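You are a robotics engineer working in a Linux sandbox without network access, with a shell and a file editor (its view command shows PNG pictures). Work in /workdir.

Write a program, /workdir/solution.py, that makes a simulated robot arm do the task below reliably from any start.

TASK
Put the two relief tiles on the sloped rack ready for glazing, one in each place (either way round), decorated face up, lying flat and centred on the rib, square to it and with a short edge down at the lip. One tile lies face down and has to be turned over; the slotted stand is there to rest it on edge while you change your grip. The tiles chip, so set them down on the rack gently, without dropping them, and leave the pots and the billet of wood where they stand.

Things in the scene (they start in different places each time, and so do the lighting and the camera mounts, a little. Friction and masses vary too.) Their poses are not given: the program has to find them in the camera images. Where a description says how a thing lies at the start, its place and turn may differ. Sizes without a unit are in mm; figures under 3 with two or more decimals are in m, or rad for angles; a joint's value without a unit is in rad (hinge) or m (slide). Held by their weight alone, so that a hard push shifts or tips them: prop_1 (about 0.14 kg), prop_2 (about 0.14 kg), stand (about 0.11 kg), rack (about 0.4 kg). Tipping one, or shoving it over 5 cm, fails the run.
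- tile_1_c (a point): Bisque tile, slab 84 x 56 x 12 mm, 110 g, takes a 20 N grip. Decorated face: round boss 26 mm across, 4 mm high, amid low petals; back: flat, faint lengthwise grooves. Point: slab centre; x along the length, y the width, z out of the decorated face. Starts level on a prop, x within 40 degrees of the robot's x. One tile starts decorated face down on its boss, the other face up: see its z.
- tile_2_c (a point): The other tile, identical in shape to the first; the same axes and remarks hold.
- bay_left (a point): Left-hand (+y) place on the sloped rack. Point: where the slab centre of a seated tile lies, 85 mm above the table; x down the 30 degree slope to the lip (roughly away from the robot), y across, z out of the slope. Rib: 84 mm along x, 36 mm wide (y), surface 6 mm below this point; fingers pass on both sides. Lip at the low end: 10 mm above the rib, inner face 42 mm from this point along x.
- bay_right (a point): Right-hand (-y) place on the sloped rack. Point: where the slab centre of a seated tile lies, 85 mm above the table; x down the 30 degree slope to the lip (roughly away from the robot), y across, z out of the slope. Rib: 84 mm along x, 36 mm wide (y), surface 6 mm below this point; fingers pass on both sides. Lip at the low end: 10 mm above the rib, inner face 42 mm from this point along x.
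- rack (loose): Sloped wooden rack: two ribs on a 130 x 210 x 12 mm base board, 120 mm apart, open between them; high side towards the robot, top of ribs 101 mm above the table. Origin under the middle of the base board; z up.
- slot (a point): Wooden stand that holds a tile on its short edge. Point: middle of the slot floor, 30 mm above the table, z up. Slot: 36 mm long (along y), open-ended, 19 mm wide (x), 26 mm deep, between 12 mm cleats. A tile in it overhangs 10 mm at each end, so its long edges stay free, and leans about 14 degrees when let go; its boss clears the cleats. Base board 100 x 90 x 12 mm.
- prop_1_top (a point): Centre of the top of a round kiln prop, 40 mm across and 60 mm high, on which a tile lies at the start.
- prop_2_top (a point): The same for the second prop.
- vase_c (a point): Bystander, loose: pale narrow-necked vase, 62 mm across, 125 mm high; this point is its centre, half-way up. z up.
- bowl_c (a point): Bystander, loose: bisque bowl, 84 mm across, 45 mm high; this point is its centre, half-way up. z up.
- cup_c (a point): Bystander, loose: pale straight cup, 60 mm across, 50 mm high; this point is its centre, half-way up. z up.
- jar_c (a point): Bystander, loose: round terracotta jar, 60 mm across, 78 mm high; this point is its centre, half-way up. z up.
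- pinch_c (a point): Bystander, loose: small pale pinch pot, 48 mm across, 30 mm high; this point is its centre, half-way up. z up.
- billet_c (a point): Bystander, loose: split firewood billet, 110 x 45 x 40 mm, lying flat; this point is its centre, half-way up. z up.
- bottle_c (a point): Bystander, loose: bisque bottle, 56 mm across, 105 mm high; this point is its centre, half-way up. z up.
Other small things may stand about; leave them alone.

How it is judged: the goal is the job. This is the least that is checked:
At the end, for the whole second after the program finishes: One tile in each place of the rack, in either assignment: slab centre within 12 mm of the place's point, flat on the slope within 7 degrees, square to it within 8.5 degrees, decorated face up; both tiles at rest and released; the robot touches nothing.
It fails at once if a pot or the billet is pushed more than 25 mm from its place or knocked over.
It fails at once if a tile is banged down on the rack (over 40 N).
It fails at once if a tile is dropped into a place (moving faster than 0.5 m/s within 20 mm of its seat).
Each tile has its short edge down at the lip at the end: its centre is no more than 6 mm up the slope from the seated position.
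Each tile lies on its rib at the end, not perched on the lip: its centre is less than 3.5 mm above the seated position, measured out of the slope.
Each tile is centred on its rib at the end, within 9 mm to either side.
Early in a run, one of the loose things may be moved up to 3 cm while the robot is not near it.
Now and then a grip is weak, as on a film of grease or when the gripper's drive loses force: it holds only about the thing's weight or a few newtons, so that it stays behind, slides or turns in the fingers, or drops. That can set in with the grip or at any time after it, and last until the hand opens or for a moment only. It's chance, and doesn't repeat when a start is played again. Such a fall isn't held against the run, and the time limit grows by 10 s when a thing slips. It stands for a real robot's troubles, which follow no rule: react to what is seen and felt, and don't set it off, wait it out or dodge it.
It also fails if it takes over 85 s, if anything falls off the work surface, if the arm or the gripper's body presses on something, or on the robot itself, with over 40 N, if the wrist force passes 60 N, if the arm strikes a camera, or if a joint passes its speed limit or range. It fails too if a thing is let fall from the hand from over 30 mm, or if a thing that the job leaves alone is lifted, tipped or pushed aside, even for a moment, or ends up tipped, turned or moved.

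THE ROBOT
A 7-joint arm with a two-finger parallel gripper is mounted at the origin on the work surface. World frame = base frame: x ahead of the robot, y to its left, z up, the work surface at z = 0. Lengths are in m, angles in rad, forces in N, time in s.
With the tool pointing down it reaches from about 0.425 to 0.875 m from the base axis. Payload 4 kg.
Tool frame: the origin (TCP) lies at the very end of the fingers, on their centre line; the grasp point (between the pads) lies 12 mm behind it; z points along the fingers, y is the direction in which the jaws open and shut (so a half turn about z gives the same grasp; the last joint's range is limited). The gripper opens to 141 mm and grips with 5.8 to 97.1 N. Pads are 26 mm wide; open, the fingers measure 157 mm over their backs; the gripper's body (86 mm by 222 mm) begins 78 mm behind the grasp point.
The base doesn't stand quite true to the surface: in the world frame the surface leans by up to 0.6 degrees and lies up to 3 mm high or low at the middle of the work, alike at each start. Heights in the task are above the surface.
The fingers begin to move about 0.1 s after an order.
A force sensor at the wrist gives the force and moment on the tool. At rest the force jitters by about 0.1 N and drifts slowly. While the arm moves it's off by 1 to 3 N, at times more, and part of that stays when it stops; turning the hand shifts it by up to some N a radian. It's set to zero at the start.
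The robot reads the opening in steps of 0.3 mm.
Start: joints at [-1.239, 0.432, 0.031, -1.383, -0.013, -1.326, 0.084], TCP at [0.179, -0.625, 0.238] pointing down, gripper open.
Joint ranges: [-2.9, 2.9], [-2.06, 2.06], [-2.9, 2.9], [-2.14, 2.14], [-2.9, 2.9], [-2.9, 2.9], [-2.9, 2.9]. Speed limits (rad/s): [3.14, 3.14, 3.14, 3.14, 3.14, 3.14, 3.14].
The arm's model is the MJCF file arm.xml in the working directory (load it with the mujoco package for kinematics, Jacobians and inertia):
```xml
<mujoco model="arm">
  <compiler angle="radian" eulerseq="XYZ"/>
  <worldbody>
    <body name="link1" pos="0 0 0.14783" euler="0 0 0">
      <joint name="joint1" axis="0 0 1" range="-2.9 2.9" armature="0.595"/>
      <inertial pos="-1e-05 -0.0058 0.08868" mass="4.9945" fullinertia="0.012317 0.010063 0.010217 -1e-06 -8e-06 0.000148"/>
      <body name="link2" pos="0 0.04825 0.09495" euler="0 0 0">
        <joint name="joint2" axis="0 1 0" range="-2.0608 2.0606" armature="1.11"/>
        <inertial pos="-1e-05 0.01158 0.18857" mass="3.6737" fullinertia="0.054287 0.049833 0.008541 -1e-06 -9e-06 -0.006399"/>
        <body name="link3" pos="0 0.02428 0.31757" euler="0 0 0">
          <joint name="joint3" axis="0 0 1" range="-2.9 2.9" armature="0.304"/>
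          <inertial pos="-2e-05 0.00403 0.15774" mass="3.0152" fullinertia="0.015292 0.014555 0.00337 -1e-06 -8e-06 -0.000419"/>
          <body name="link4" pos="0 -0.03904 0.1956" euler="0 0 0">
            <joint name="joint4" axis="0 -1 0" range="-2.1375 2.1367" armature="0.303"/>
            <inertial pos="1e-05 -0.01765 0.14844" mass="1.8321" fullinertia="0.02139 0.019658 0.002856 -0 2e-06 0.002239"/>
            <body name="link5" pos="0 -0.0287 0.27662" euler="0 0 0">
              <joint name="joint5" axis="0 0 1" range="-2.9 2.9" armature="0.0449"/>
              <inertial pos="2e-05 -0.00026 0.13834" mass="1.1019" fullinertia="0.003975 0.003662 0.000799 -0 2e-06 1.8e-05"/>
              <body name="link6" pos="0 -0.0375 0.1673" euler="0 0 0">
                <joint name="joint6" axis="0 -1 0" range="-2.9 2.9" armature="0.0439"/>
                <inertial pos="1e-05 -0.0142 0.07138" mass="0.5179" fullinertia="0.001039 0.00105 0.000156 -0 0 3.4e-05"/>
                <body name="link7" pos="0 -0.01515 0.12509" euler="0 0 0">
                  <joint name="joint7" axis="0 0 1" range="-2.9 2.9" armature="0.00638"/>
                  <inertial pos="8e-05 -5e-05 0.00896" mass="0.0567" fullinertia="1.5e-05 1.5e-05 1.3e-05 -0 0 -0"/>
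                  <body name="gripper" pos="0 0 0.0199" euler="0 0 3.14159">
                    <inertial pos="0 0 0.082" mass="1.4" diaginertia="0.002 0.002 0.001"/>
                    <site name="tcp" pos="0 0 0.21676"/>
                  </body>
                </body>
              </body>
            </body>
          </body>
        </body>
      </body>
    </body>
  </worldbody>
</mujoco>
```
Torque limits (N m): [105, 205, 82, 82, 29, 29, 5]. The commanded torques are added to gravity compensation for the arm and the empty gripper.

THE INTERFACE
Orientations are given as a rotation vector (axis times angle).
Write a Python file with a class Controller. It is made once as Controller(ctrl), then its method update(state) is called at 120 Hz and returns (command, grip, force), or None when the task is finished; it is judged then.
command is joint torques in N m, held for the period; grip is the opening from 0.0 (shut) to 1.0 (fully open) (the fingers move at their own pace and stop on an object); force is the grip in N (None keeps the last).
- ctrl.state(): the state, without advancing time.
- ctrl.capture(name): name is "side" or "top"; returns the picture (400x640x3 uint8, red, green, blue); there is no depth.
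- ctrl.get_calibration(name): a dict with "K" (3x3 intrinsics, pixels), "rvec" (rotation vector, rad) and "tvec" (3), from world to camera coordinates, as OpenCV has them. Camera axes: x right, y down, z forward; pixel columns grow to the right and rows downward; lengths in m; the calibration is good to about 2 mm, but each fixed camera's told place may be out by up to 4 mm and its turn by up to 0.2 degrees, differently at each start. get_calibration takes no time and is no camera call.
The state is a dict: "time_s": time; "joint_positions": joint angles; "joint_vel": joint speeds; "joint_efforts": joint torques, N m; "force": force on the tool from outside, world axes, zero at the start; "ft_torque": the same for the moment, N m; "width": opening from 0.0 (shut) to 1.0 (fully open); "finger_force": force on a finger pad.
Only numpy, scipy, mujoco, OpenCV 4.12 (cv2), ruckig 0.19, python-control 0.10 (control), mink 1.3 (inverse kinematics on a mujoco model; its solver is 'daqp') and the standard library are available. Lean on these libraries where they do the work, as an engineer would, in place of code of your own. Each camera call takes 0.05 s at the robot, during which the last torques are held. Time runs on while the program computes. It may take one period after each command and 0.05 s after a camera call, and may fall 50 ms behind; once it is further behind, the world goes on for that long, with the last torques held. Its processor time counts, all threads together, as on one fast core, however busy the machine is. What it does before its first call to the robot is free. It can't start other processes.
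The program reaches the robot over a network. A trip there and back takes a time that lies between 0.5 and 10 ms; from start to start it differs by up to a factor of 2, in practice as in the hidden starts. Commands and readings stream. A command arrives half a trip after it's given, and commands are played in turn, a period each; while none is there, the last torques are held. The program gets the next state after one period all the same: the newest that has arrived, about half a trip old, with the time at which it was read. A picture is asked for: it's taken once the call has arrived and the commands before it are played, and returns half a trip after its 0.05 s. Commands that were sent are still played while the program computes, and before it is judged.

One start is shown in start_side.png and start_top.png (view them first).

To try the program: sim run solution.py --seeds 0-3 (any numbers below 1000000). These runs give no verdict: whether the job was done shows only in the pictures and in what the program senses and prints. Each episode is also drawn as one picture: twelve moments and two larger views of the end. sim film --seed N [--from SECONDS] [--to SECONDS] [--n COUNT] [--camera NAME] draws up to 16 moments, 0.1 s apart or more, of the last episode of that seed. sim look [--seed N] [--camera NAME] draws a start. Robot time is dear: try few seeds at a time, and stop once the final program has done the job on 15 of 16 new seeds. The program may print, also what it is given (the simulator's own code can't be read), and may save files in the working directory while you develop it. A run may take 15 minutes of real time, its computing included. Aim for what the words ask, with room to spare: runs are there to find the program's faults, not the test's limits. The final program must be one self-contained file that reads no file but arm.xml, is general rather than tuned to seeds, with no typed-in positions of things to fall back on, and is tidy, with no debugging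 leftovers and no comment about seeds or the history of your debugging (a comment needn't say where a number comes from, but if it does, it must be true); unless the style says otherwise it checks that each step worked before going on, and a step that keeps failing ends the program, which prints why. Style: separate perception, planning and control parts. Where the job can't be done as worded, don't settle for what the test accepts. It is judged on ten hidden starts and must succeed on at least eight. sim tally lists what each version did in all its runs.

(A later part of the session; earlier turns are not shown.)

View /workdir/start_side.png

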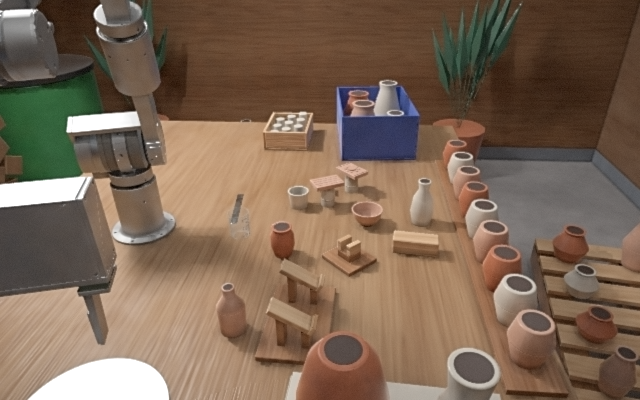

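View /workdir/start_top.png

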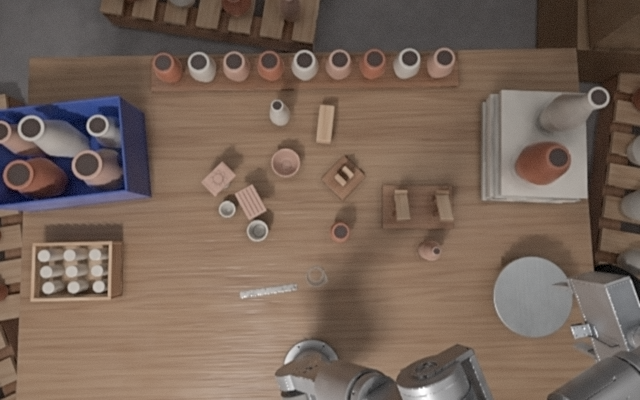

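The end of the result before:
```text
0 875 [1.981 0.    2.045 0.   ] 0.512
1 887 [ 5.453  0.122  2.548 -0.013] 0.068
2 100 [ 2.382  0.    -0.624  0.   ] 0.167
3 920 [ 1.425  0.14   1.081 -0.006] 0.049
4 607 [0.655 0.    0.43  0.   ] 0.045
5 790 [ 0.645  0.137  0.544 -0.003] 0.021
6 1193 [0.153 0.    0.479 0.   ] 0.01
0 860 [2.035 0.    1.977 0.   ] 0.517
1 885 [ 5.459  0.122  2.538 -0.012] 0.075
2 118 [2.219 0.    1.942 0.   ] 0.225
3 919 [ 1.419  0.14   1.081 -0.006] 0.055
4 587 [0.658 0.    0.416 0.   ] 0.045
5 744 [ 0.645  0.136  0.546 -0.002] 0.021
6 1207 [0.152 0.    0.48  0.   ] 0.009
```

```bash
cd /workdir; cat > dev/lsim.py <<'E'
import numpy as np, mujoco
class Plant:
    def __init__(s,q,delay=.008):
        s.m=mujoco.MjModel.from_xml_path('arm.xml'); s.Jm=s.m.dof_armature.copy(); s.m.dof_armature[:]=[0,0,0,0,.001,.001,.001]; s.m.opt.timestep=s.h=1/2400
        s.d=mujoco.MjData(s.m); s.g=mujoco.MjData(s.m); s.d.qpos[:]=q; s.qm=q.copy(); s.vm=np.zeros(7); s.buf=[np.zeros(7)]*int(delay/s.h)
        s.K=np.array([5000,10000,4500,4000,1200,1000,300.]); s.B=np.array([15,30,10,8,1.5,1.5,.2])
    def step(s,tau):
        s.g.qpos[:]=s.d.qpos; mujoco.mj_forward(s.m,s.g); G=s.g.qfrc_bias.copy()
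        for i in range(20):
            s.buf.append(tau); u=s.buf.pop(0)+G
            x=s.qm-s.d.qpos; p=x-np.clip(x,-.0026,.0026); f=s.K*p+s.B*(s.vm-s.d.qvel)*np.where(p!=0,1,.1)
            Fc=np.array([2.0,5.45,2.0,1.42,0.53,0.645,0.152])+.13*abs(f)
            v=s.vm+s.h*(u-f-np.array([2,2.55,1.1,1.08,.45,.545,.48])*s.vm)/s.Jm
            s.vm=np.sign(v)*np.maximum(0,abs(v)-s.h*Fc/s.Jm); s.qm+=s.h*s.vm
            s.d.qfrc_applied[:]=f; mujoco.mj_step(s.m,s.d)
        return s.d.qpos.copy(), s.vm*np.array([.98,.99,.99,.99,.97,.97,.87])+np.random.randn(7)*5e-4
m=mujoco.MjModel.from_xml_path('arm.xml'); d=mujoco.MjData(m)
def fk(q): d.qpos[:]=q; mujoco.mj_kinematics(m,d); return d.site_xpos[0].copy()
def run(delay=.008,kp=1,kd=1,lam=4,ki=3,fk_=8,v0=.01,ff=.9):
    KP=kp*np.array([700,2000,450,700,90,90,16.]);KD=kd*np.array([42,100,20,28,3.2,3.2,.3])
    qs=np.array([[-.32,.44,0,-1.38,0,-1.33,-.32],[.34,.98,0,-.67,.26,-2.14,.41],[.35,1.03,0.01,-.72,.27,-2.1,.41],[.08,.39,0,-1.49,0,-1.26,-1.49],[.085,.41,0,-1.5,0,-1.23,-1.48]])
    P=Plant(qs[0],delay)
    for i in range(60): q,v=P.step(np.zeros(7))
    qm=q.copy();I=np.zeros(7);E=[];S=[];vo=v
    for a,b in zip(qs,qs[1:]):
        T=1.8;D=b-a
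        for k in range(int((T+1)*120)):
            u=min(1,k/120/T);qr,vr,ar=a+D*(10*u**3-15*u**4+6*u**5),D*(30*u**2-60*u**3+30*u**4)/T,D*(60*u-180*u*u+120*u**3)/T/T
            d.qpos[:]=qr;d.qvel[:]=0;d.qacc[:]=0;mujoco.mj_inverse(m,d);G=d.qfrc_inverse.copy()
            d.qvel[:]=vr;d.qacc[:]=ar;mujoco.mj_inverse(m,d);L=d.qfrc_inverse.copy()
            qm+=(v+vo)/240;vo=v;qm+=lam/120*(q-qm);qm=np.clip(qm,q-.005,q+.005)
            e=qr-qm
            Fc=np.array([2.0,5.45,2.0,1.42,0.53,0.645,0.152])+.13*abs(L)
            I=np.clip(I+ki*KP*e/120,-.5*Fc,.5*Fc)
            tau=L-G+KP*e+KD*(vr-v)+I+ff*Fc*np.tanh((vr+fk_*e)/v0)+np.array([2,2.55,1.1,1.08,.45,.545,.48])*vr
            E.append((fk(q)-fk(qr))*1e3);S.append(k/120>T+.3)
            q,v=P.step(tau)
    E=np.array(E);S=np.array(S)
    return 'max',abs(E[60:]).max(0).round(1),'rest max',abs(E[S]).max(0).round(2),'rms',np.sqrt((E[S]**2).mean(0)).round(2),'acc',(np.diff(E,2,axis=0)*14.4).std(0).round(2)
if __name__=='__main__':
  for k in ({},dict(delay=.014),dict(delay=.002),dict(lam=2),dict(lam=8),dict(ki=0),dict(fk_=0),dict(fk_=20),dict(v0=.004,fk_=4),dict(kp=.6),dict(kd=.7),dict(kd=1.3),dict(kp=.6,kd=.8,delay=.014)):
    print(k,*run(**k))
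E
python dev/lsim.py
```

```text
{} max [2.6 6.7 4.6] rest max [1.27 2.78 0.88] rms [0.54 1.63 0.5 ] acc [0.12 0.24 0.12]
{'delay': 0.014} max [1552.3 1032.3 1337. ] rest max [1552.35  924.32 1337.02] rms [389.19 247.93 396.17] acc [1972.26 1837.43 1946.12]
{'delay': 0.002} max [2.5 6.5 4.4] rest max [1.29 2.62 0.89] rms [0.52 1.53 0.5 ] acc [0.11 0.2  0.1 ]
{'lam': 2} max [2.4 8.  4.7] rest max [0.81 1.9  0.84] rms [0.41 0.84 0.48] acc [0.12 0.23 0.11]
{'lam': 8} max [2.4 8.5 4.6] rest max [1.5  3.69 0.98] rms [0.61 1.88 0.51] acc [0.17 0.42 0.14]
{'ki': 0} max [2.6 6.8 1.5] rest max [1.14 3.06 1.47] rms [0.45 1.88 0.98] acc [0.12 0.2  0.08]
{'fk_': 0} max [2.6 6.8 5.1] rest max [1.4  3.52 1.6 ] rms [0.59 2.2  1.11] acc [0.13 0.21 0.14]
{'fk_': 20} max [2.6 6.7 3.8] rest max [1.22 2.67 0.5 ] rms [0.51 1.51 0.32] acc [0.14 0.26 0.11]
{'v0': 0.004, 'fk_': 4} max [2.6 6.8 3.2] rest max [1.3  2.61 0.64] rms [0.46 1.39 0.39] acc [0.13 0.22 0.1 ]
{'kp': 0.6} max [2.8 6.8 5.8] rest max [0.93 2.73 1.19] rms [0.42 1.69 0.65] acc [0.13 0.17 0.09]
{'kd': 0.7} max [2.5 7.7 5.1] rest max [1.3  2.41 0.94] rms [0.46 1.17 0.52] acc [0.14 0.34 0.16]
{'kd': 1.3} max [1723.2 1219.6 1411.5] rest max [ 625.57  306.6  1411.46] rms [ 532.05  160.26 1187.07] acc [4249.7  3323.93 6661.38]
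{'kp': 0.6, 'kd': 0.8, 'delay': 0.014} max [2.9 7.3 6.7] rest max [0.66 2.69 1.18] rms [0.26 1.57 0.65] acc [0.97 0.61 1.05]
WARNING: Nan, Inf or huge value in QACC at DOF 5. The simulation is unstable. Time = 3.5400.
```

```bash
cd /workdir; rm -f MUJOCO_LOG.TXT; cat > /tmp/a.py <<'E'
import sys; sys.path.insert(0,'dev')
from lsim import *
KP=np.array([700,2000,450,700,90,90,16.]);KD=np.array([42,100,20,28,3.2,3.2,.3])
for dl in (.003,.008,.012,.016):
    print(dl,*run(delay=dl,kp=np.array([550,1800,320,560,65,65,12])/KP,kd=np.array([32,75,15,21,2.3,2.3,.15])/KD,lam=np.array([1.5,6,3,6,4,3,6]),fk_=20))
E
python /tmp/a.py
python - <<'E'
s=open('dev/t1.py').read()
a=s.index("    def servo");b=s.index("        s.log.append")
s=s[:a]+'''    def servo(s,q,v,a,rest=False):
        st=s.st; qq=st['joint_positions'];vv=st['joint_vel']
        KP=np.array([550,1800,320,560,65,65,12]);KD=np.array([32,75,15,21,2.3,2.3,.15]);lam=np.array([1.5,6,3,6,4,3,20])
        d.qpos[:]=q;d.qvel[:]=0;d.qacc[:]=0;mujoco.mj_inverse(m,d);G=d.qfrc_inverse.copy()
        d.qvel[:]=v;d.qacc[:]=a;mujoco.mj_inverse(m,d);L=d.qfrc_inverse.copy()
        if not hasattr(s,'qm'): s.qm=qq.copy();s.vo=vv
        s.qm+=(vv+s.vo)/240;s.vo=vv;s.qm+=lam/120*(qq-s.qm);s.qm=np.clip(s.qm,qq-.004,qq+.004)
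        e=q-s.qm
        Fc=np.array([2.0,5.45,2.0,1.42,0.53,0.645,0.152])+.13*abs(L)
        s.I=np.clip(s.I+3*KP*e/120,-.5*Fc,.5*Fc); ff=L-G
        tau=ff+KP*e+KD*(v-vv)+s.I+.85*Fc*np.tanh((v+20*e)/.01)+np.array([2,2.55,1.1,1.08,.45,.545,.48])*v
        if rest: tau*=0
'''+s[b:]
s=s.replace("            q=q1\n","            q=q1\n            yield s.servo(q,0*q,0*q,True)\n").replace("t1_%d","t2_%d")
s=s.replace("(((.6,-.25,.24),0,0),((.62,0,.22),90,0),((.6,.25,.2),90,0),((.6,.25,.2),45,0),((.6,.25,.2),0,-40),((.7,0,.22),0,40),((.6,0,.22),0,-45))","(((.6,-.25,.2),70,0),((.62,0,.18),90,0),((.6,.25,.17),90,0),((.6,.25,.13),90,0),((.55,.2,.17),0,-40),((.7,0,.2),0,40),((.6,0,.17),0,-50))")
open('dev/t2.py','w').write(s)
E
sim run dev/t2.py --seeds 2-3 | grep -v '^    '; python dev/p1.py $(ls data/t2_*|head -1)
```

View /workdir/pics/p.png

```text
0.003 max [3.  7.4 4.1] rest max [1.07 2.23 0.66] rms [0.46 1.25 0.43] acc [0.11 0.2  0.1 ]
0.008 max [3.1 7.9 4.3] rest max [1.11 2.29 0.62] rms [0.48 1.24 0.43] acc [0.12 0.23 0.12]
0.012 max [3.2 8.4 4.5] rest max [1.15 2.07 0.6 ] rms [0.49 1.2  0.44] acc [0.16 0.24 0.18]
0.016 max [ 8.8  8.7 14.2] rest max [ 6.48  6.3  11.94] rms [2.   2.32 4.37] acc [13.13  6.21 52.39]
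seed 2: ran (25.92 s, 0.42 s of it while the program computed)
  peaks (forces smoothed over 0.04 s; joint_speed as a share of its limit): {'wrist_N': 2.33, 'joint_speed': 0.43}
  printed:
seed 3: ran (25.89 s, 0.41 s of it while the program computed)
  peaks (forces smoothed over 0.04 s; joint_speed as a share of its limit): {'wrist_N': 2.33, 'joint_speed': 0.43}
  printed:
seed 2 drawn, picture: /workdir/pics/film_22_2.png
seed 3 drawn, picture: /workdir/pics/film_22_3.png
2 run
```

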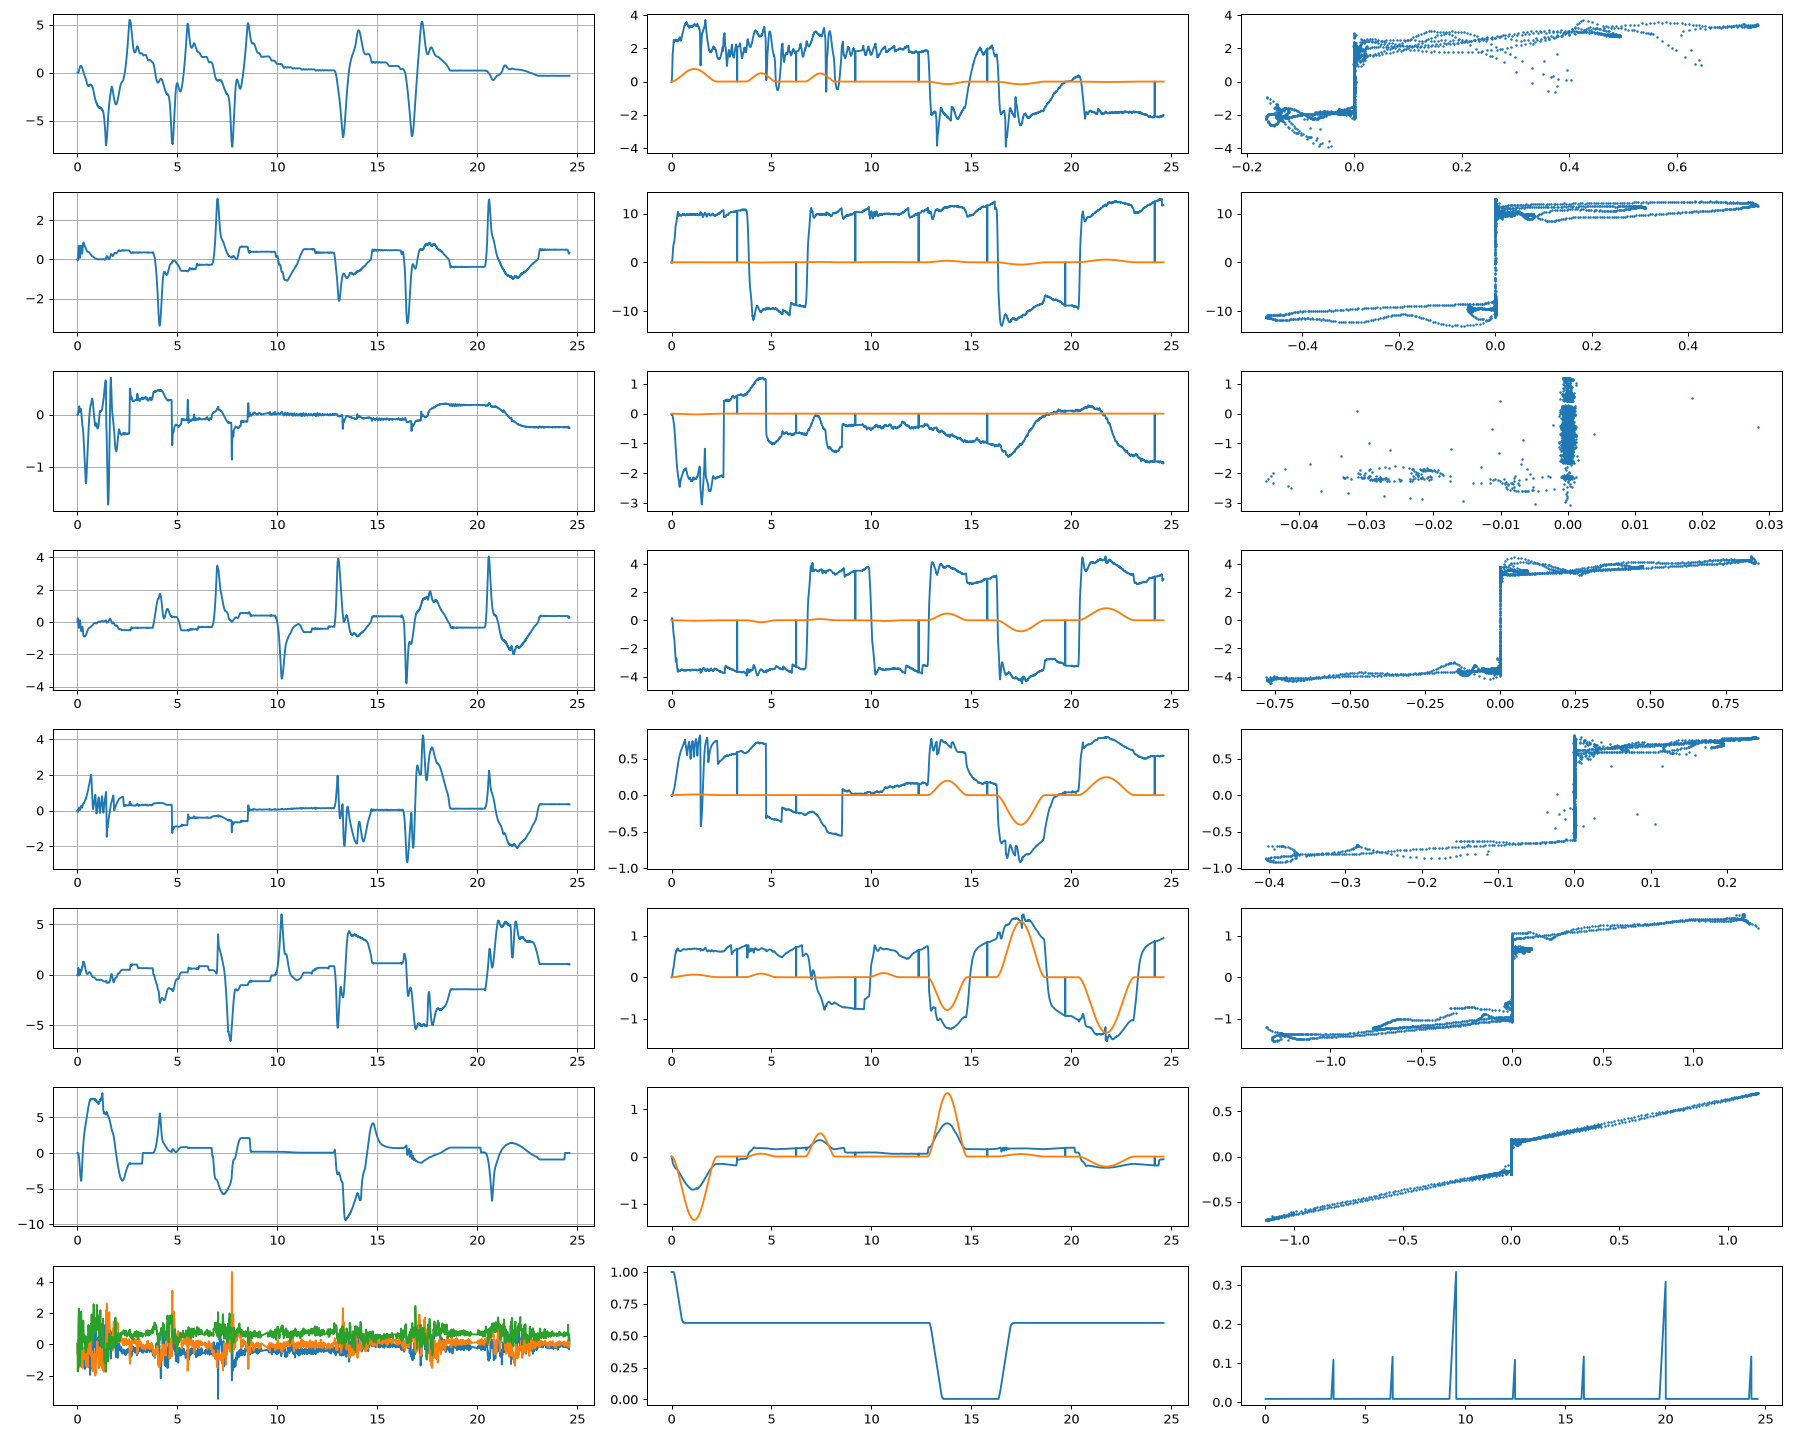

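```bash
cd /workdir; mkdir -p src; cat > src/a_head.py <<'E'
"""Put two relief tiles face up on the sloped rack, turning one over in the slotted stand.

Shapes      what the things look like
Perception  finds them by fitting the shapes' edges to both cameras' pictures
Planning    chooses grips and paths that are in reach and clear of everything
Control     joint servo, and the moves built on it
Task        the steps of the job and their checks

Poses are 4x4 matrices in the world frame. Steps that take time are generators that
yield one command per control period.
"""
import itertools
from collections import deque, namedtuple

import cv2
import mujoco
import numpy as np
from scipy.interpolate import CubicSpline
from scipy.spatial.transform import Rotation

cv2.setNumThreads(1)

MM = 1e-3
DEG = np.pi / 180
PERIOD = 1 / 120
UP = np.array([0.0, 0.0, 1.0])


class StepFailed(Exception):
    """A step did not work; the message says why."""


def shift(x=0.0, y=0.0, z=0.0):
    pose = np.eye(4)
    pose[:3, 3] = x, y, z
    return pose


def turn(x=0.0, y=0.0, z=0.0):
    """The pose turned by the rotation vector (x, y, z)."""
    pose = np.eye(4)
    pose[:3, :3] = cv2.Rodrigues(np.array([x, y, z], float))[0]
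    return pose


def inverse(pose):
    return np.linalg.inv(pose)


def apply(pose, points):
    return points @ pose[:3, :3].T + pose[:3, 3]


def rotation_vector(pose):
    return Rotation.from_matrix(pose[:3, :3]).as_rotvec()


def distance(a, b):
    return np.linalg.norm(a[:3, 3] - b[:3, 3])


def unit(vectors):
    return vectors / (np.linalg.norm(vectors, axis=-1, keepdims=True) + 1e-12)


E
cat > src/b_shapes.py <<'E'
# ======================================================================================
# Shapes
# ======================================================================================

Box = namedtuple("Box", "pose half")
Edges = namedtuple("Edges", "points tangents")


def box(x, y, z, frame=np.eye(4)):
    """A box from its (low, high) extents in mm along the axes of a frame."""
    extents = np.array([x, y, z], float) * MM
    return Box(frame @ shift(*extents.mean(axis=1)), np.ptp(extents, axis=1) / 2)


def placed(boxes, pose):
    return [Box(pose @ b.pose, b.half) for b in boxes]


def hidden(points, eye, boxes):
    """Which points have one of the boxes between them and the eye."""
    if not boxes:
        return np.zeros(len(points), bool)
    poses = np.array([b.pose for b in boxes])
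    half = np.array([b.half for b in boxes])[:, None] - 0.3 * MM
    start = (points - poses[:, None, :3, 3]) @ poses[:, :3, :3]
    ray = (eye - points) @ poses[:, :3, :3] + 1e-12
    middle, reach = -start / ray, half / abs(ray)
    enter, leave = (middle - reach).max(axis=2), (middle + reach).min(axis=2)
    return ((enter < leave) & (leave > 0)).any(axis=0)


class BoxShape:
    """A rigid thing made of boxes, with sample points along their edges."""

    def __init__(self, boxes, spacing):
        self.boxes = boxes
        points, tangents = [], []
        for b, axis, signs in itertools.product(boxes, range(3), [(1, 1), (1, -1), (-1, 1), (-1, -1)]):
            count = int(2 * b.half[axis] / spacing)
            if count < 2:
                continue
            local = np.empty((count, 3))
            local[:, axis] = (2 * np.arange(count) + 1) / count - 1
            local[:, [axis - 1, axis - 2]] = signs
            points.append(apply(b.pose, local * b.half))
            tangents.append(np.tile(b.pose[:3, axis], (count, 1)))
        self.points, self.tangents = np.vstack(points), np.vstack(tangents)

    def edges(self, pose, eye):
        points = apply(pose, self.points)
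        seen = ~hidden(points, eye, placed(self.boxes, pose))
        return Edges(points[seen], self.tangents[seen] @ pose[:3, :3].T)


class RoundShape:
    """An upright pot: its outside as (height, radius) pairs in mm, and the radius of its mouth."""

    def __init__(self, profile, mouth):
        self.profile = np.array(profile) * MM
        self.height, rim = self.profile[-1]
        self.radius = self.profile[:, 1].max()
        self.boxes = [box((-max(r0, r1), max(r0, r1)), (-max(r0, r1), max(r0, r1)), (z0, z1))
                      for (z0, r0), (z1, r1) in zip(profile, profile[1:])]
        angles = np.linspace(0, 2 * np.pi, 24, endpoint=False)
        ring = np.c_[np.cos(angles), np.sin(angles), 0 * angles]
        self.rim = Edges(np.vstack([ring * rim, ring * mouth * MM]) + self.height * UP,
                         np.tile(np.cross(UP, ring), (2, 1)))

    def edges(self, pose, eye):
        """The rim, and the outline of the body where the line of sight grazes it."""
        eye = eye - pose[:3, 3]
        z = np.linspace(0.08, 0.92, 10) * self.height
        r = np.interp(z, *self.profile.T)
        slope = np.gradient(r, z)
        cosine = (r + slope * (eye[2] - z)) / (np.hypot(*eye[:2]) + 1e-9)
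        z, r, slope, cosine = (np.tile(v[abs(cosine) < 0.7], 2) for v in (z, r, slope, cosine))
        angles = np.arctan2(eye[1], eye[0]) + np.arccos(cosine) * np.repeat([1, -1], len(z) // 2)
        out = np.c_[np.cos(angles), np.sin(angles), 0 * angles]
        points = np.vstack([self.rim.points, out * r[:, None] + z[:, None] * UP])
        return Edges(points + pose[:3, 3], np.vstack([self.rim.tangents, unit(out * slope[:, None] + UP)]))


TILE_LENGTH, TILE_WIDTH, TILE_THICKNESS, BOSS_HEIGHT = 84 * MM, 56 * MM, 12 * MM, 4 * MM
TILE = BoxShape([box((-42, 42), (-28, 28), (-6, 6))], 4 * MM)

PROP = RoundShape([(0, 20), (60, 20)], 20)

SLOT_FLOOR, SLOT_DEPTH, SLOT_WIDTH = 30 * MM, 26 * MM, 19 * MM
STAND = BoxShape([box((-50, 50), (-45, 45), (0, 12)), box((-21.5, 21.5), (-18, 18), (12, 30)),
                  box((-21.5, -9.5), (-18, 18), (30, 56)), box((9.5, 21.5), (-18, 18), (30, 56))], 5 * MM)

BAYS = [shift(0, y, 85 * MM) @ turn(y=30 * DEG) for y in (60 * MM, -60 * MM)]
RACK = BoxShape([box((-65, 65), (-105, 105), (0, 12))]
                + [box((-42, 42), (-18, 18), (-16, -6), bay) for bay in BAYS]
                + [box((42, 50), (-18, 18), (-16, 4), bay) for bay in BAYS], 6 * MM)

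BYSTANDERS = {
    "bowl": RoundShape([(0, 20), (20, 35), (45, 42)], 38),
    "cup": RoundShape([(0, 26), (50, 30)], 25),
    "jar": RoundShape([(0, 20), (40, 30), (60, 29), (78, 24)], 18),
    "vase": RoundShape([(0, 22), (40, 31), (75, 25), (105, 13), (125, 17)], 11),
    "pinch pot": RoundShape([(0, 14), (30, 24)], 19),
    "bottle": RoundShape([(0, 26), (60, 28), (88, 12), (105, 12)], 8),
    "billet": BoxShape([box((-55, 55), (-22.5, 22.5), (0, 40))], 7 * MM),
}

FULL_OPENING = 141 * MM
PAD_DEPTH = 12 * MM
HAND_BODY = box((-28, 28), (-111, 111), (-200, -90))
HAND_CAMERA = box((-62, -28), (-16, 16), (-120, -80))


def finger_boxes(opening):
    inner = opening / MM / 2
    return [box((-13, 13), (side * inner, side * (inner + 8)), (-80, 0)) for side in (1, -1)]


E
cat > src/c_perc.py <<'E'
# ======================================================================================
# Perception
# ======================================================================================

class Camera:
    """A pinhole camera whose pose can be corrected."""

    def __init__(self, calibration):
        self.matrix = np.asarray(calibration["K"])
        self.pose = inverse(shift(*calibration["tvec"]) @ turn(*calibration["rvec"]))

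    @property
    def eye(self):
        return self.pose[:3, 3]

    def project(self, points):
        rays = (points - self.eye) @ (self.pose[:3, :3] @ self.matrix.T)
        return rays[..., :2] / rays[..., 2:]


class View:
    """A picture with its colour edges, and the boxes of the robot that block the sight in it."""

    # Colour differences count more than brightness, which shadows and wood grain disturb.
    COLOUR_AXES = np.array([[0.33, 0.33, 0.33], [2.5, -2.5, 0.0], [1.0, 1.0, -2.0]])
    FAINT_EDGE = 0.035

    def __init__(self, camera, picture, robot_boxes):
        self.camera, self.robot_boxes = camera, robot_boxes
        self.colour = cv2.transform(np.log(picture.astype(np.float32) + 40), self.COLOUR_AXES)
        gx, gy = (cv2.Scharr(self.colour, -1, *order, scale=1 / 32) for order in ((1, 0), (0, 1)))
        xx, yy, xy = (cv2.transform(g, np.ones((1, 3))) for g in (gx * gx, gy * gy, gx * gy))
        self.tensor = cv2.merge([xx - yy, 2 * xy, xx + yy])
        # Edge direction as (cos, sin) of twice its angle, fading to nothing for faint edges.
        self.direction = self.tensor[..., :2] / (self.tensor[..., 2:] + self.FAINT_EDGE ** 2)

    @staticmethod
    def sample(image, pixels):
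        return cv2.remap(image, pixels.astype(np.float32), None, cv2.INTER_LINEAR)

    def visible(self, edges, blockers):
        pixels = self.camera.project(edges.points)
        seen = ((pixels > 4) & (pixels < np.array(self.colour.shape[1::-1]) - 5)).all(axis=1)
        seen &= ~hidden(edges.points, self.camera.eye, self.robot_boxes + list(blockers))
        return Edges(edges.points[seen], edges.tangents[seen])

    def outline(self, edges):
        """Pixels of the edge points, their normals, and the normals at twice the angle."""
        pixels = self.camera.project(edges.points)
        along = unit(self.camera.project(edges.points + MM * edges.tangents) - pixels)
        nx, ny = -along[:, 1], along[:, 0]
        return pixels, np.c_[nx, ny], np.c_[nx * nx - ny * ny, 2 * nx * ny]

    def support(self, edges):
        """How well the picture shows each edge point, from -1 to 1."""
        if not len(edges.points):
            return np.zeros(0)
        pixels, _, doubled = self.outline(edges)
        return (self.sample(self.direction, pixels[None])[0] * doubled).sum(axis=1)

    def nearby_edges(self, edges, offsets):
        """Picture edges crossed along each point's normal: their offsets and strengths."""
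        pixels, normals, doubled = self.outline(edges)
        where = (pixels[:, None] + offsets[:, None] * normals[:, None]).astype(np.float32)
        tensor = cv2.remap(self.tensor, where, None, cv2.INTER_CUBIC)
        energy = np.maximum((tensor[..., :2] * doubled[:, None]).sum(axis=2), 0)
        before, here, after = energy[:, :-2], energy[:, 1:-1], energy[:, 2:]
        peak = (here > before) & (here >= after)
        fraction = np.where(peak, (after - before) / (2 * (2 * here - before - after) + 1e-12), 0)
        return (offsets[1:-1] + fraction * (offsets[1] - offsets[0]),
                peak * here / (here + self.FAINT_EDGE ** 2))


def align(sightings, frame, doubt, blur):
    """The small rigid motion of the world that lays model edges onto picture edges.

    sightings: (view, edges) pairs; doubt: expected size of the motion along and about
    the axes of frame; blur: how far off, in pixels, the edges may be at first.
    """
    offsets = np.arange(-2 * blur - 1.5, 2 * blur + 1.6, 0.5)
    rows = []
    for view, edges in sightings:
        if not len(edges.points):
            continue
        pixels, normals, _ = view.outline(edges)
        points, axes = edges.points[:, None], frame[:3, :3].T
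        swing = np.cross(axes, points - frame[:3, 3])
        motions = np.concatenate([np.broadcast_to(axes, swing.shape), swing], axis=1)
        flow = (view.camera.project(points + MM * motions) - pixels[:, None]) / MM
        rows.append(((flow * normals[:, None]).sum(axis=2) * doubt, *view.nearby_edges(edges, offsets)))
    if not rows:
        return np.eye(4)
    jacobian, found, strength = (np.vstack(part) for part in zip(*rows))
    motion = np.zeros(6)
    for spread in np.r_[np.geomspace(blur, 0.5, 8), 0.5, 0.5]:
        belief = strength * np.exp(-0.5 * ((found - (jacobian @ motion)[:, None]) / spread) ** 2)
        belief /= belief.sum(axis=1, keepdims=True) + 0.25
        motion = np.linalg.solve(jacobian.T * belief.sum(axis=1) @ jacobian + np.eye(6),
                                 jacobian.T @ (belief * found).sum(axis=1))
    motion *= doubt
    return frame @ shift(*motion[:3]) @ turn(*motion[3:]) @ inverse(frame)


def doubt(x, y, z, roll, pitch, yaw):
    """How far a pose may be out along (mm) and about (degrees) its own axes."""
    return np.array([x * MM, y * MM, z * MM, roll * DEG, pitch * DEG, yaw * DEG])


ON_TABLE = doubt(5, 5, 1.5, 0.2, 0.2, 4)

# score: mean support of the edges in sight; seen: the share of the edges that is in sight.
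Fit = namedtuple("Fit", "pose score seen")


def fit(shape, pose, views, blockers=(), spread=ON_TABLE, blurs=(1.5, 0.8)):
    """Refine a rough pose of a shape in all views."""
    for blur in blurs:
        sightings = [(v, v.visible(shape.edges(pose, v.camera.eye), blockers)) for v in views]
        pose = align(sightings, pose, spread, blur) @ pose
    facing = [shape.edges(pose, v.camera.eye) for v in views]
    support = np.concatenate([v.support(v.visible(e, blockers)) for v, e in zip(views, facing)])
    return Fit(pose, support.sum() / (len(support) + 5), len(support) / sum(len(e.points) for e in facing))


WORK_AREA = ((0.30, 0.92), (-0.52, 0.55))


def search(shape, view, height, yaws, area=WORK_AREA, count=5):
    """Rough level poses at which the shape's edges best match a view from above."""
    cell, layer, border = 3 * MM, 10 * MM, 45
    xs, ys = (np.arange(low - border * cell, high + border * cell, cell) for low, high in area)
    grid = np.stack(np.meshgrid(xs, ys, [0.0], indexing="ij"), axis=-1)[:, :, 0]
    middle = shift(xs.mean(), ys.mean(), height)
    template = shape.edges(np.eye(4), 50 * UP)
    keep = ~hidden(template.points + 0.6 * MM * UP, 50 * UP, [Box(b.pose, b.half + 0.5 * MM) for b in shape.boxes])
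    points, tangents = template.points[keep], template.tangents[keep]
    levels = np.round((points[:, 2] + height) / layer).astype(int)
    maps = {level: cv2.split(view.sample(view.direction, view.camera.project(grid + level * layer * UP)))
            for level in set(levels)}
    rows, columns = len(xs) - 2 * border, len(ys) - 2 * border
    scores = np.zeros((len(yaws), rows, columns), np.float32)
    for score, yaw in zip(scores, yaws):
        spin = turn(z=yaw)
        doubled = view.outline(Edges(apply(middle @ spin, points), apply(spin, tangents)))[2]
        cells = np.round(apply(spin, points)[:, :2] / cell).astype(int) + border
        for (i, j), level, weights in zip(cells.tolist(), levels, doubled.tolist()):
            for channel, weight in zip(maps[level], weights):
                cv2.scaleAdd(channel[i:i + rows, j:j + columns], weight, score, score)
    best = scores.max(axis=0)
    peaks = np.argwhere(best == cv2.dilate(best, np.ones((7, 7))))
    peaks = peaks[np.argsort(-best[tuple(peaks.T)])[:count]]
    return [shift(xs[i + border], ys[j + border], height) @ turn(z=yaws[scores[:, i, j].argmax()])
            for i, j in peaks]


E
cat > dev/common.py <<'E'
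import pickle,glob,time,sys
exec(''.join(open(f).read() for f in sorted(glob.glob('/workdir/src/*.py'))))
def load(d,boxes=[]):
    if isinstance(d,int): d=pickle.load(open(f'/workdir/data/g{d}.pkl','rb'))
    vs=[]
    for n in('top','side'):
        im=np.mean(d[n],0); v=View(Camera(d[n+'_cal']),im,boxes); v.im=im; vs.append(v)
    return vs
def crop(v,items,c,r=40,f=5,blockers=()):
    p=np.round(v.camera.project(c)).astype(int)-r
    im=cv2.warpAffine(v.im[:,:,::-1].astype(np.uint8),np.array([[f,0,-p[0]*f],[0,f,-p[1]*f]],float),(2*r*f,2*r*f),flags=cv2.INTER_CUBIC)
    for sh,pose in items:
        for x in v.camera.project(v.visible(sh.edges(pose,v.camera.eye),blockers).points):
            cv2.circle(im,tuple(np.round((x-p)*f).astype(int).tolist()),1,(0,255,0),-1)
    return im
def yaw(p): return np.arctan2(p[1,0],p[0,0])/DEG
def grid(ims,n):
    ims=ims+[ims[0]*0]*(-len(ims)%n)
    return np.vstack([np.hstack(ims[i:i+n]) for i in range(0,len(ims),n)])
np.set_printoptions(precision=3,suppress=True,linewidth=200)
E
cat > dev/d1.py <<'E'
from common import *
ims=[]
for s in range(16):
    vs=load(s);t=time.time();print('seed',s)
    for n,sh,h,ys in [('rack',RACK,0,np.arange(-45,46,3)),('stand',STAND,0,np.arange(-90,90,5)),('tile',TILE,.068,np.arange(-90,90,5))]+[(k,v,0,np.arange(-90,90,6) if k=='billet' else np.zeros(1)) for k,v in BYSTANDERS.items()]:
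        fs=[fit(sh,p,vs) for p in search(sh,vs[0],h,ys*DEG)]
        o=np.argsort([-f.score for f in fs]);b=fs[o[0]]
        if s<5 or n in('rack','stand','tile'): print('  ',n,b.pose[:3,3],round(yaw(b.pose)),np.array([f.score for f in fs]).round(2))
        if s<4 and n in('rack','stand','tile'):
            ims+=[crop(v,[(sh,b.pose)],b.pose[:3,3]+UP*(.04 if n!='tile' else 0),*((56,3) if n=='rack' else (28,6))) for v in vs]
    print(time.time()-t)
cv2.imwrite('pics/z1.png',grid(ims,6))
E
OMP_NUM_THREADS=1 python dev/d1.py
```

View /workdir/pics/z1.png

```text
seed 0
   rack [ 0.459 -0.278  0.   ] 5 [0.62 0.13 0.28 0.28 0.23]
   stand [ 0.48   0.002 -0.002] -10 [0.58 0.18 0.22 0.19 0.12]
   tile [0.408 0.177 0.067] 9 [0.74 0.64 0.29 0.34 0.36]
   bowl [0.632 0.053 0.001] 0 [0.66 0.43 0.38 0.47 0.38]
   cup [ 0.444  0.089 -0.001] 0 [0.73 0.36 0.54 0.52 0.35]
   jar [0.888 0.097 0.001] 0 [0.37 0.35 0.43 0.41 0.34]
   vase [ 0.731  0.098 -0.002] 0 [0.41 0.69 0.23 0.31 0.17]
   pinch pot [ 0.916 -0.106  0.001] 0 [0.66 0.71 0.36 0.61 0.64]
   bottle [ 0.334 -0.28   0.   ] 0 [0.41 0.28 0.67 0.3  0.12]
   billet [ 0.723 -0.098 -0.003] 1 [0.71 0.27 0.28 0.27 0.19]
2.6684837341308594
seed 1
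   rack [ 0.476 -0.234 -0.003] 0 [0.65 0.23 0.17 0.18 0.05]
   stand [ 0.571 -0.023 -0.004] -14 [0.57 0.23 0.15 0.21 0.16]
   tile [0.523 0.244 0.061] 49 [0.74 0.68 0.36 0.33 0.32]
   bowl [ 0.591  0.073 -0.001] 0 [0.7  0.46 0.41 0.5  0.29]
   cup [ 0.438  0.16  -0.001] 0 [0.35 0.77 0.56 0.44 0.44]
   jar [ 0.892 -0.1   -0.001] 0 [0.34 0.41 0.39 0.4  0.4 ]
   vase [ 0.77   0.085 -0.003] 0 [0.39 0.73 0.36 0.18 0.33]
   pinch pot [ 0.913 -0.102  0.   ] 0 [0.37 0.4  0.69 0.59 0.41]
   bottle [ 0.339 -0.364 -0.001] 0 [0.54 0.69 0.33 0.16 0.04]
   billet [ 0.727 -0.056 -0.005] 2 [0.73 0.32 0.36 0.31 0.28]
2.4595844745635986
seed 2
   rack [ 0.59  -0.278  0.004] 11 [0.62 0.33 0.34 0.32 0.27]
   stand [0.553 0.077 0.001] 1 [0.58 0.23 0.16 0.15 0.19]
   tile [0.432 0.251 0.07 ] 32 [0.73 0.74 0.27 0.23 0.28]
   bowl [0.663 0.001 0.   ] 0 [0.67 0.43 0.39 0.45 0.38]
   cup [0.403 0.131 0.   ] 0 [0.56 0.74 0.59 0.58 0.58]
   jar [ 0.895  0.104 -0.002] 0 [0.46 0.47 0.42 0.43 0.41]
   vase [0.752 0.08  0.001] 0 [0.37 0.73 0.28 0.34 0.24]
   pinch pot [ 0.917 -0.103  0.002] 0 [0.46 0.55 0.44 0.48 0.6 ]
   bottle [ 0.345 -0.34   0.003] 0 [0.43 0.58 0.29 0.21 0.19]
   billet [ 0.694 -0.1    0.002] 3 [0.77 0.3  0.17 0.4  0.15]
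2.5775978565216064
seed 3
   rack [ 0.479 -0.228  0.004] -5 [0.61 0.29 0.27 0.25 0.24]
   stand [ 0.621  0.031 -0.001] 19 [0.54 0.19 0.15 0.25 0.16]
   tile [0.442 0.219 0.063] 26 [0.75 0.7  0.28 0.26 0.19]
   bowl [ 0.706  0.121 -0.001] 0 [0.68 0.42 0.43 0.37 0.44]
   cup [ 0.406  0.134 -0.   ] 0 [0.59 0.6  0.73 0.56 0.59]
   jar [ 0.892  0.204 -0.004] 0 [0.42 0.43 0.37 0.47 0.45]
   vase [ 0.75   0.023 -0.   ] 0 [0.42 0.75 0.23 0.38 0.24]
   pinch pot [ 0.532  0.237 -0.002] 0 [0.55 0.63 0.4  0.45 0.68]
   bottle [ 0.319 -0.31   0.003] 0 [0.45 0.32 0.5  0.18 0.13]
   billet [ 0.699 -0.105  0.001] 2 [0.68 0.31 0.29 0.28 0.44]
2.7292771339416504
seed 4
   rack [ 0.462 -0.227  0.   ] 5 [0.6  0.16 0.24 0.15 0.11]
   stand [ 0.436  0.058 -0.003] -25 [0.51 0.19 0.21 0.12 0.05]
   tile [0.521 0.132 0.063] 29 [0.7  0.7  0.27 0.34 0.36]
   bowl [ 0.618  0.075 -0.001] 0 [0.45 0.63 0.39 0.47 0.3 ]
   cup [ 0.9    0.21  -0.003] 0 [0.36 0.53 0.38 0.53 0.49]
   jar [ 0.885  0.406 -0.001] 0 [0.34 0.34 0.37 0.36 0.41]
   vase [ 0.696  0.08  -0.002] 0 [0.41 0.72 0.31 0.17 0.34]
   pinch pot [ 0.912 -0.104  0.001] 0 [0.66 0.45 0.36 0.47 0.59]
   bottle [0.7   0.081 0.001] 0 [0.44 0.32 0.2  0.17 0.2 ]
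   billet [ 0.742 -0.125 -0.002] -11 [0.66 0.19 0.29 0.27 0.34]
2.6561055183410645
seed 5
   rack [ 0.564 -0.311  0.004] 10 [0.52 0.11 0.13 0.29 0.28]
   stand [ 0.534 -0.082  0.002] 8 [0.52 0.17 0.21 0.17 0.21]
   tile [0.524 0.139 0.068] 51 [0.71 0.69 0.39 0.33 0.29]
2.4636332988739014
seed 6
   rack [ 0.487 -0.29   0.007] -8 [0.55 0.27 0.21 0.24 0.19]
   stand [0.528 0.021 0.003] 29 [0.63 0.18 0.15 0.12 0.21]
   tile [0.412 0.235 0.067] 57 [0.72 0.67 0.32 0.36 0.3 ]
2.487264394760132
seed 7
   rack [ 0.503 -0.373  0.006] 4 [0.47 0.31 0.34 0.31 0.32]
   stand [ 0.461 -0.008  0.002] -2 [0.42 0.24 0.15 0.08 0.1 ]
   tile [0.608 0.218 0.07 ] -16 [0.69 0.65 0.3  0.33 0.23]
2.3136041164398193
seed 8
   rack [ 0.524 -0.32   0.003] -3 [0.52 0.21 0.22 0.2  0.22]
   stand [ 0.498  0.036 -0.002] 12 [0.52 0.23 0.12 0.12 0.2 ]
   tile [0.623 0.159 0.068] -1 [0.69 0.75 0.25 0.35 0.29]
2.5739905834198
seed 9
   rack [ 0.467 -0.384  0.001] 14 [0.44 0.24 0.25 0.21 0.25]
   stand [ 0.546 -0.105 -0.003] -29 [0.39 0.17 0.18 0.2  0.17]
   tile [0.651 0.271 0.066] -12 [0.56 0.53 0.33 0.35 0.29]
2.5163707733154297
seed 10
   rack [ 0.545 -0.292 -0.003] -5 [0.48 0.27 0.29 0.22 0.22]
   stand [ 0.592 -0.11   0.003] -15 [0.49 0.14 0.14 0.23 0.22]
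   tile [0.603 0.197 0.073] 24 [0.72 0.69 0.26 0.23 0.27]
2.569514513015747
seed 11
   rack [ 0.488 -0.356  0.004] 2 [0.44 0.27 0.15 0.22 0.15]
   stand [ 0.422 -0.072  0.003] 9 [0.41 0.22 0.18 0.19 0.2 ]
   tile [0.377 0.18  0.072] 12 [0.63 0.68 0.3  0.27 0.28]
2.4259355068206787
seed 12
   rack [ 0.583 -0.247  0.002] 12 [0.63 0.29 0.29 0.18 0.28]
   stand [ 0.425  0.12  -0.003] 13 [0.48 0.28 0.18 0.29 0.2 ]
   tile [0.676 0.196 0.068] 23 [0.67 0.55 0.21 0.33 0.29]
2.3909788131713867
seed 13
   rack [ 0.598 -0.314  0.002] 14 [0.53 0.19 0.17 0.3  0.25]
   stand [ 0.426  0.089 -0.002] 23 [0.49 0.26 0.21 0.23 0.18]
   tile [0.549 0.064 0.065] -21 [0.69 0.71 0.32 0.39 0.32]
2.4174091815948486
seed 14
   rack [ 0.551 -0.236 -0.002] 1 [0.59 0.26 0.29 0.31 0.26]
   stand [ 0.422  0.034 -0.006] 40 [0.52 0.17 0.16 0.08 0.23]
   tile [0.435 0.211 0.062] 12 [0.73 0.71 0.37 0.23 0.28]
2.380650043487549
seed 15
   rack [ 0.486 -0.249  0.003] -1 [0.62 0.31 0.28 0.28 0.28]
   stand [ 0.434 -0.01  -0.001] -12 [0.47 0.16 0.2  0.24 0.19]
   tile [0.507 0.163 0.069] 31 [0.71 0.71 0.11 0.23 0.22]
2.5351104736328125
```

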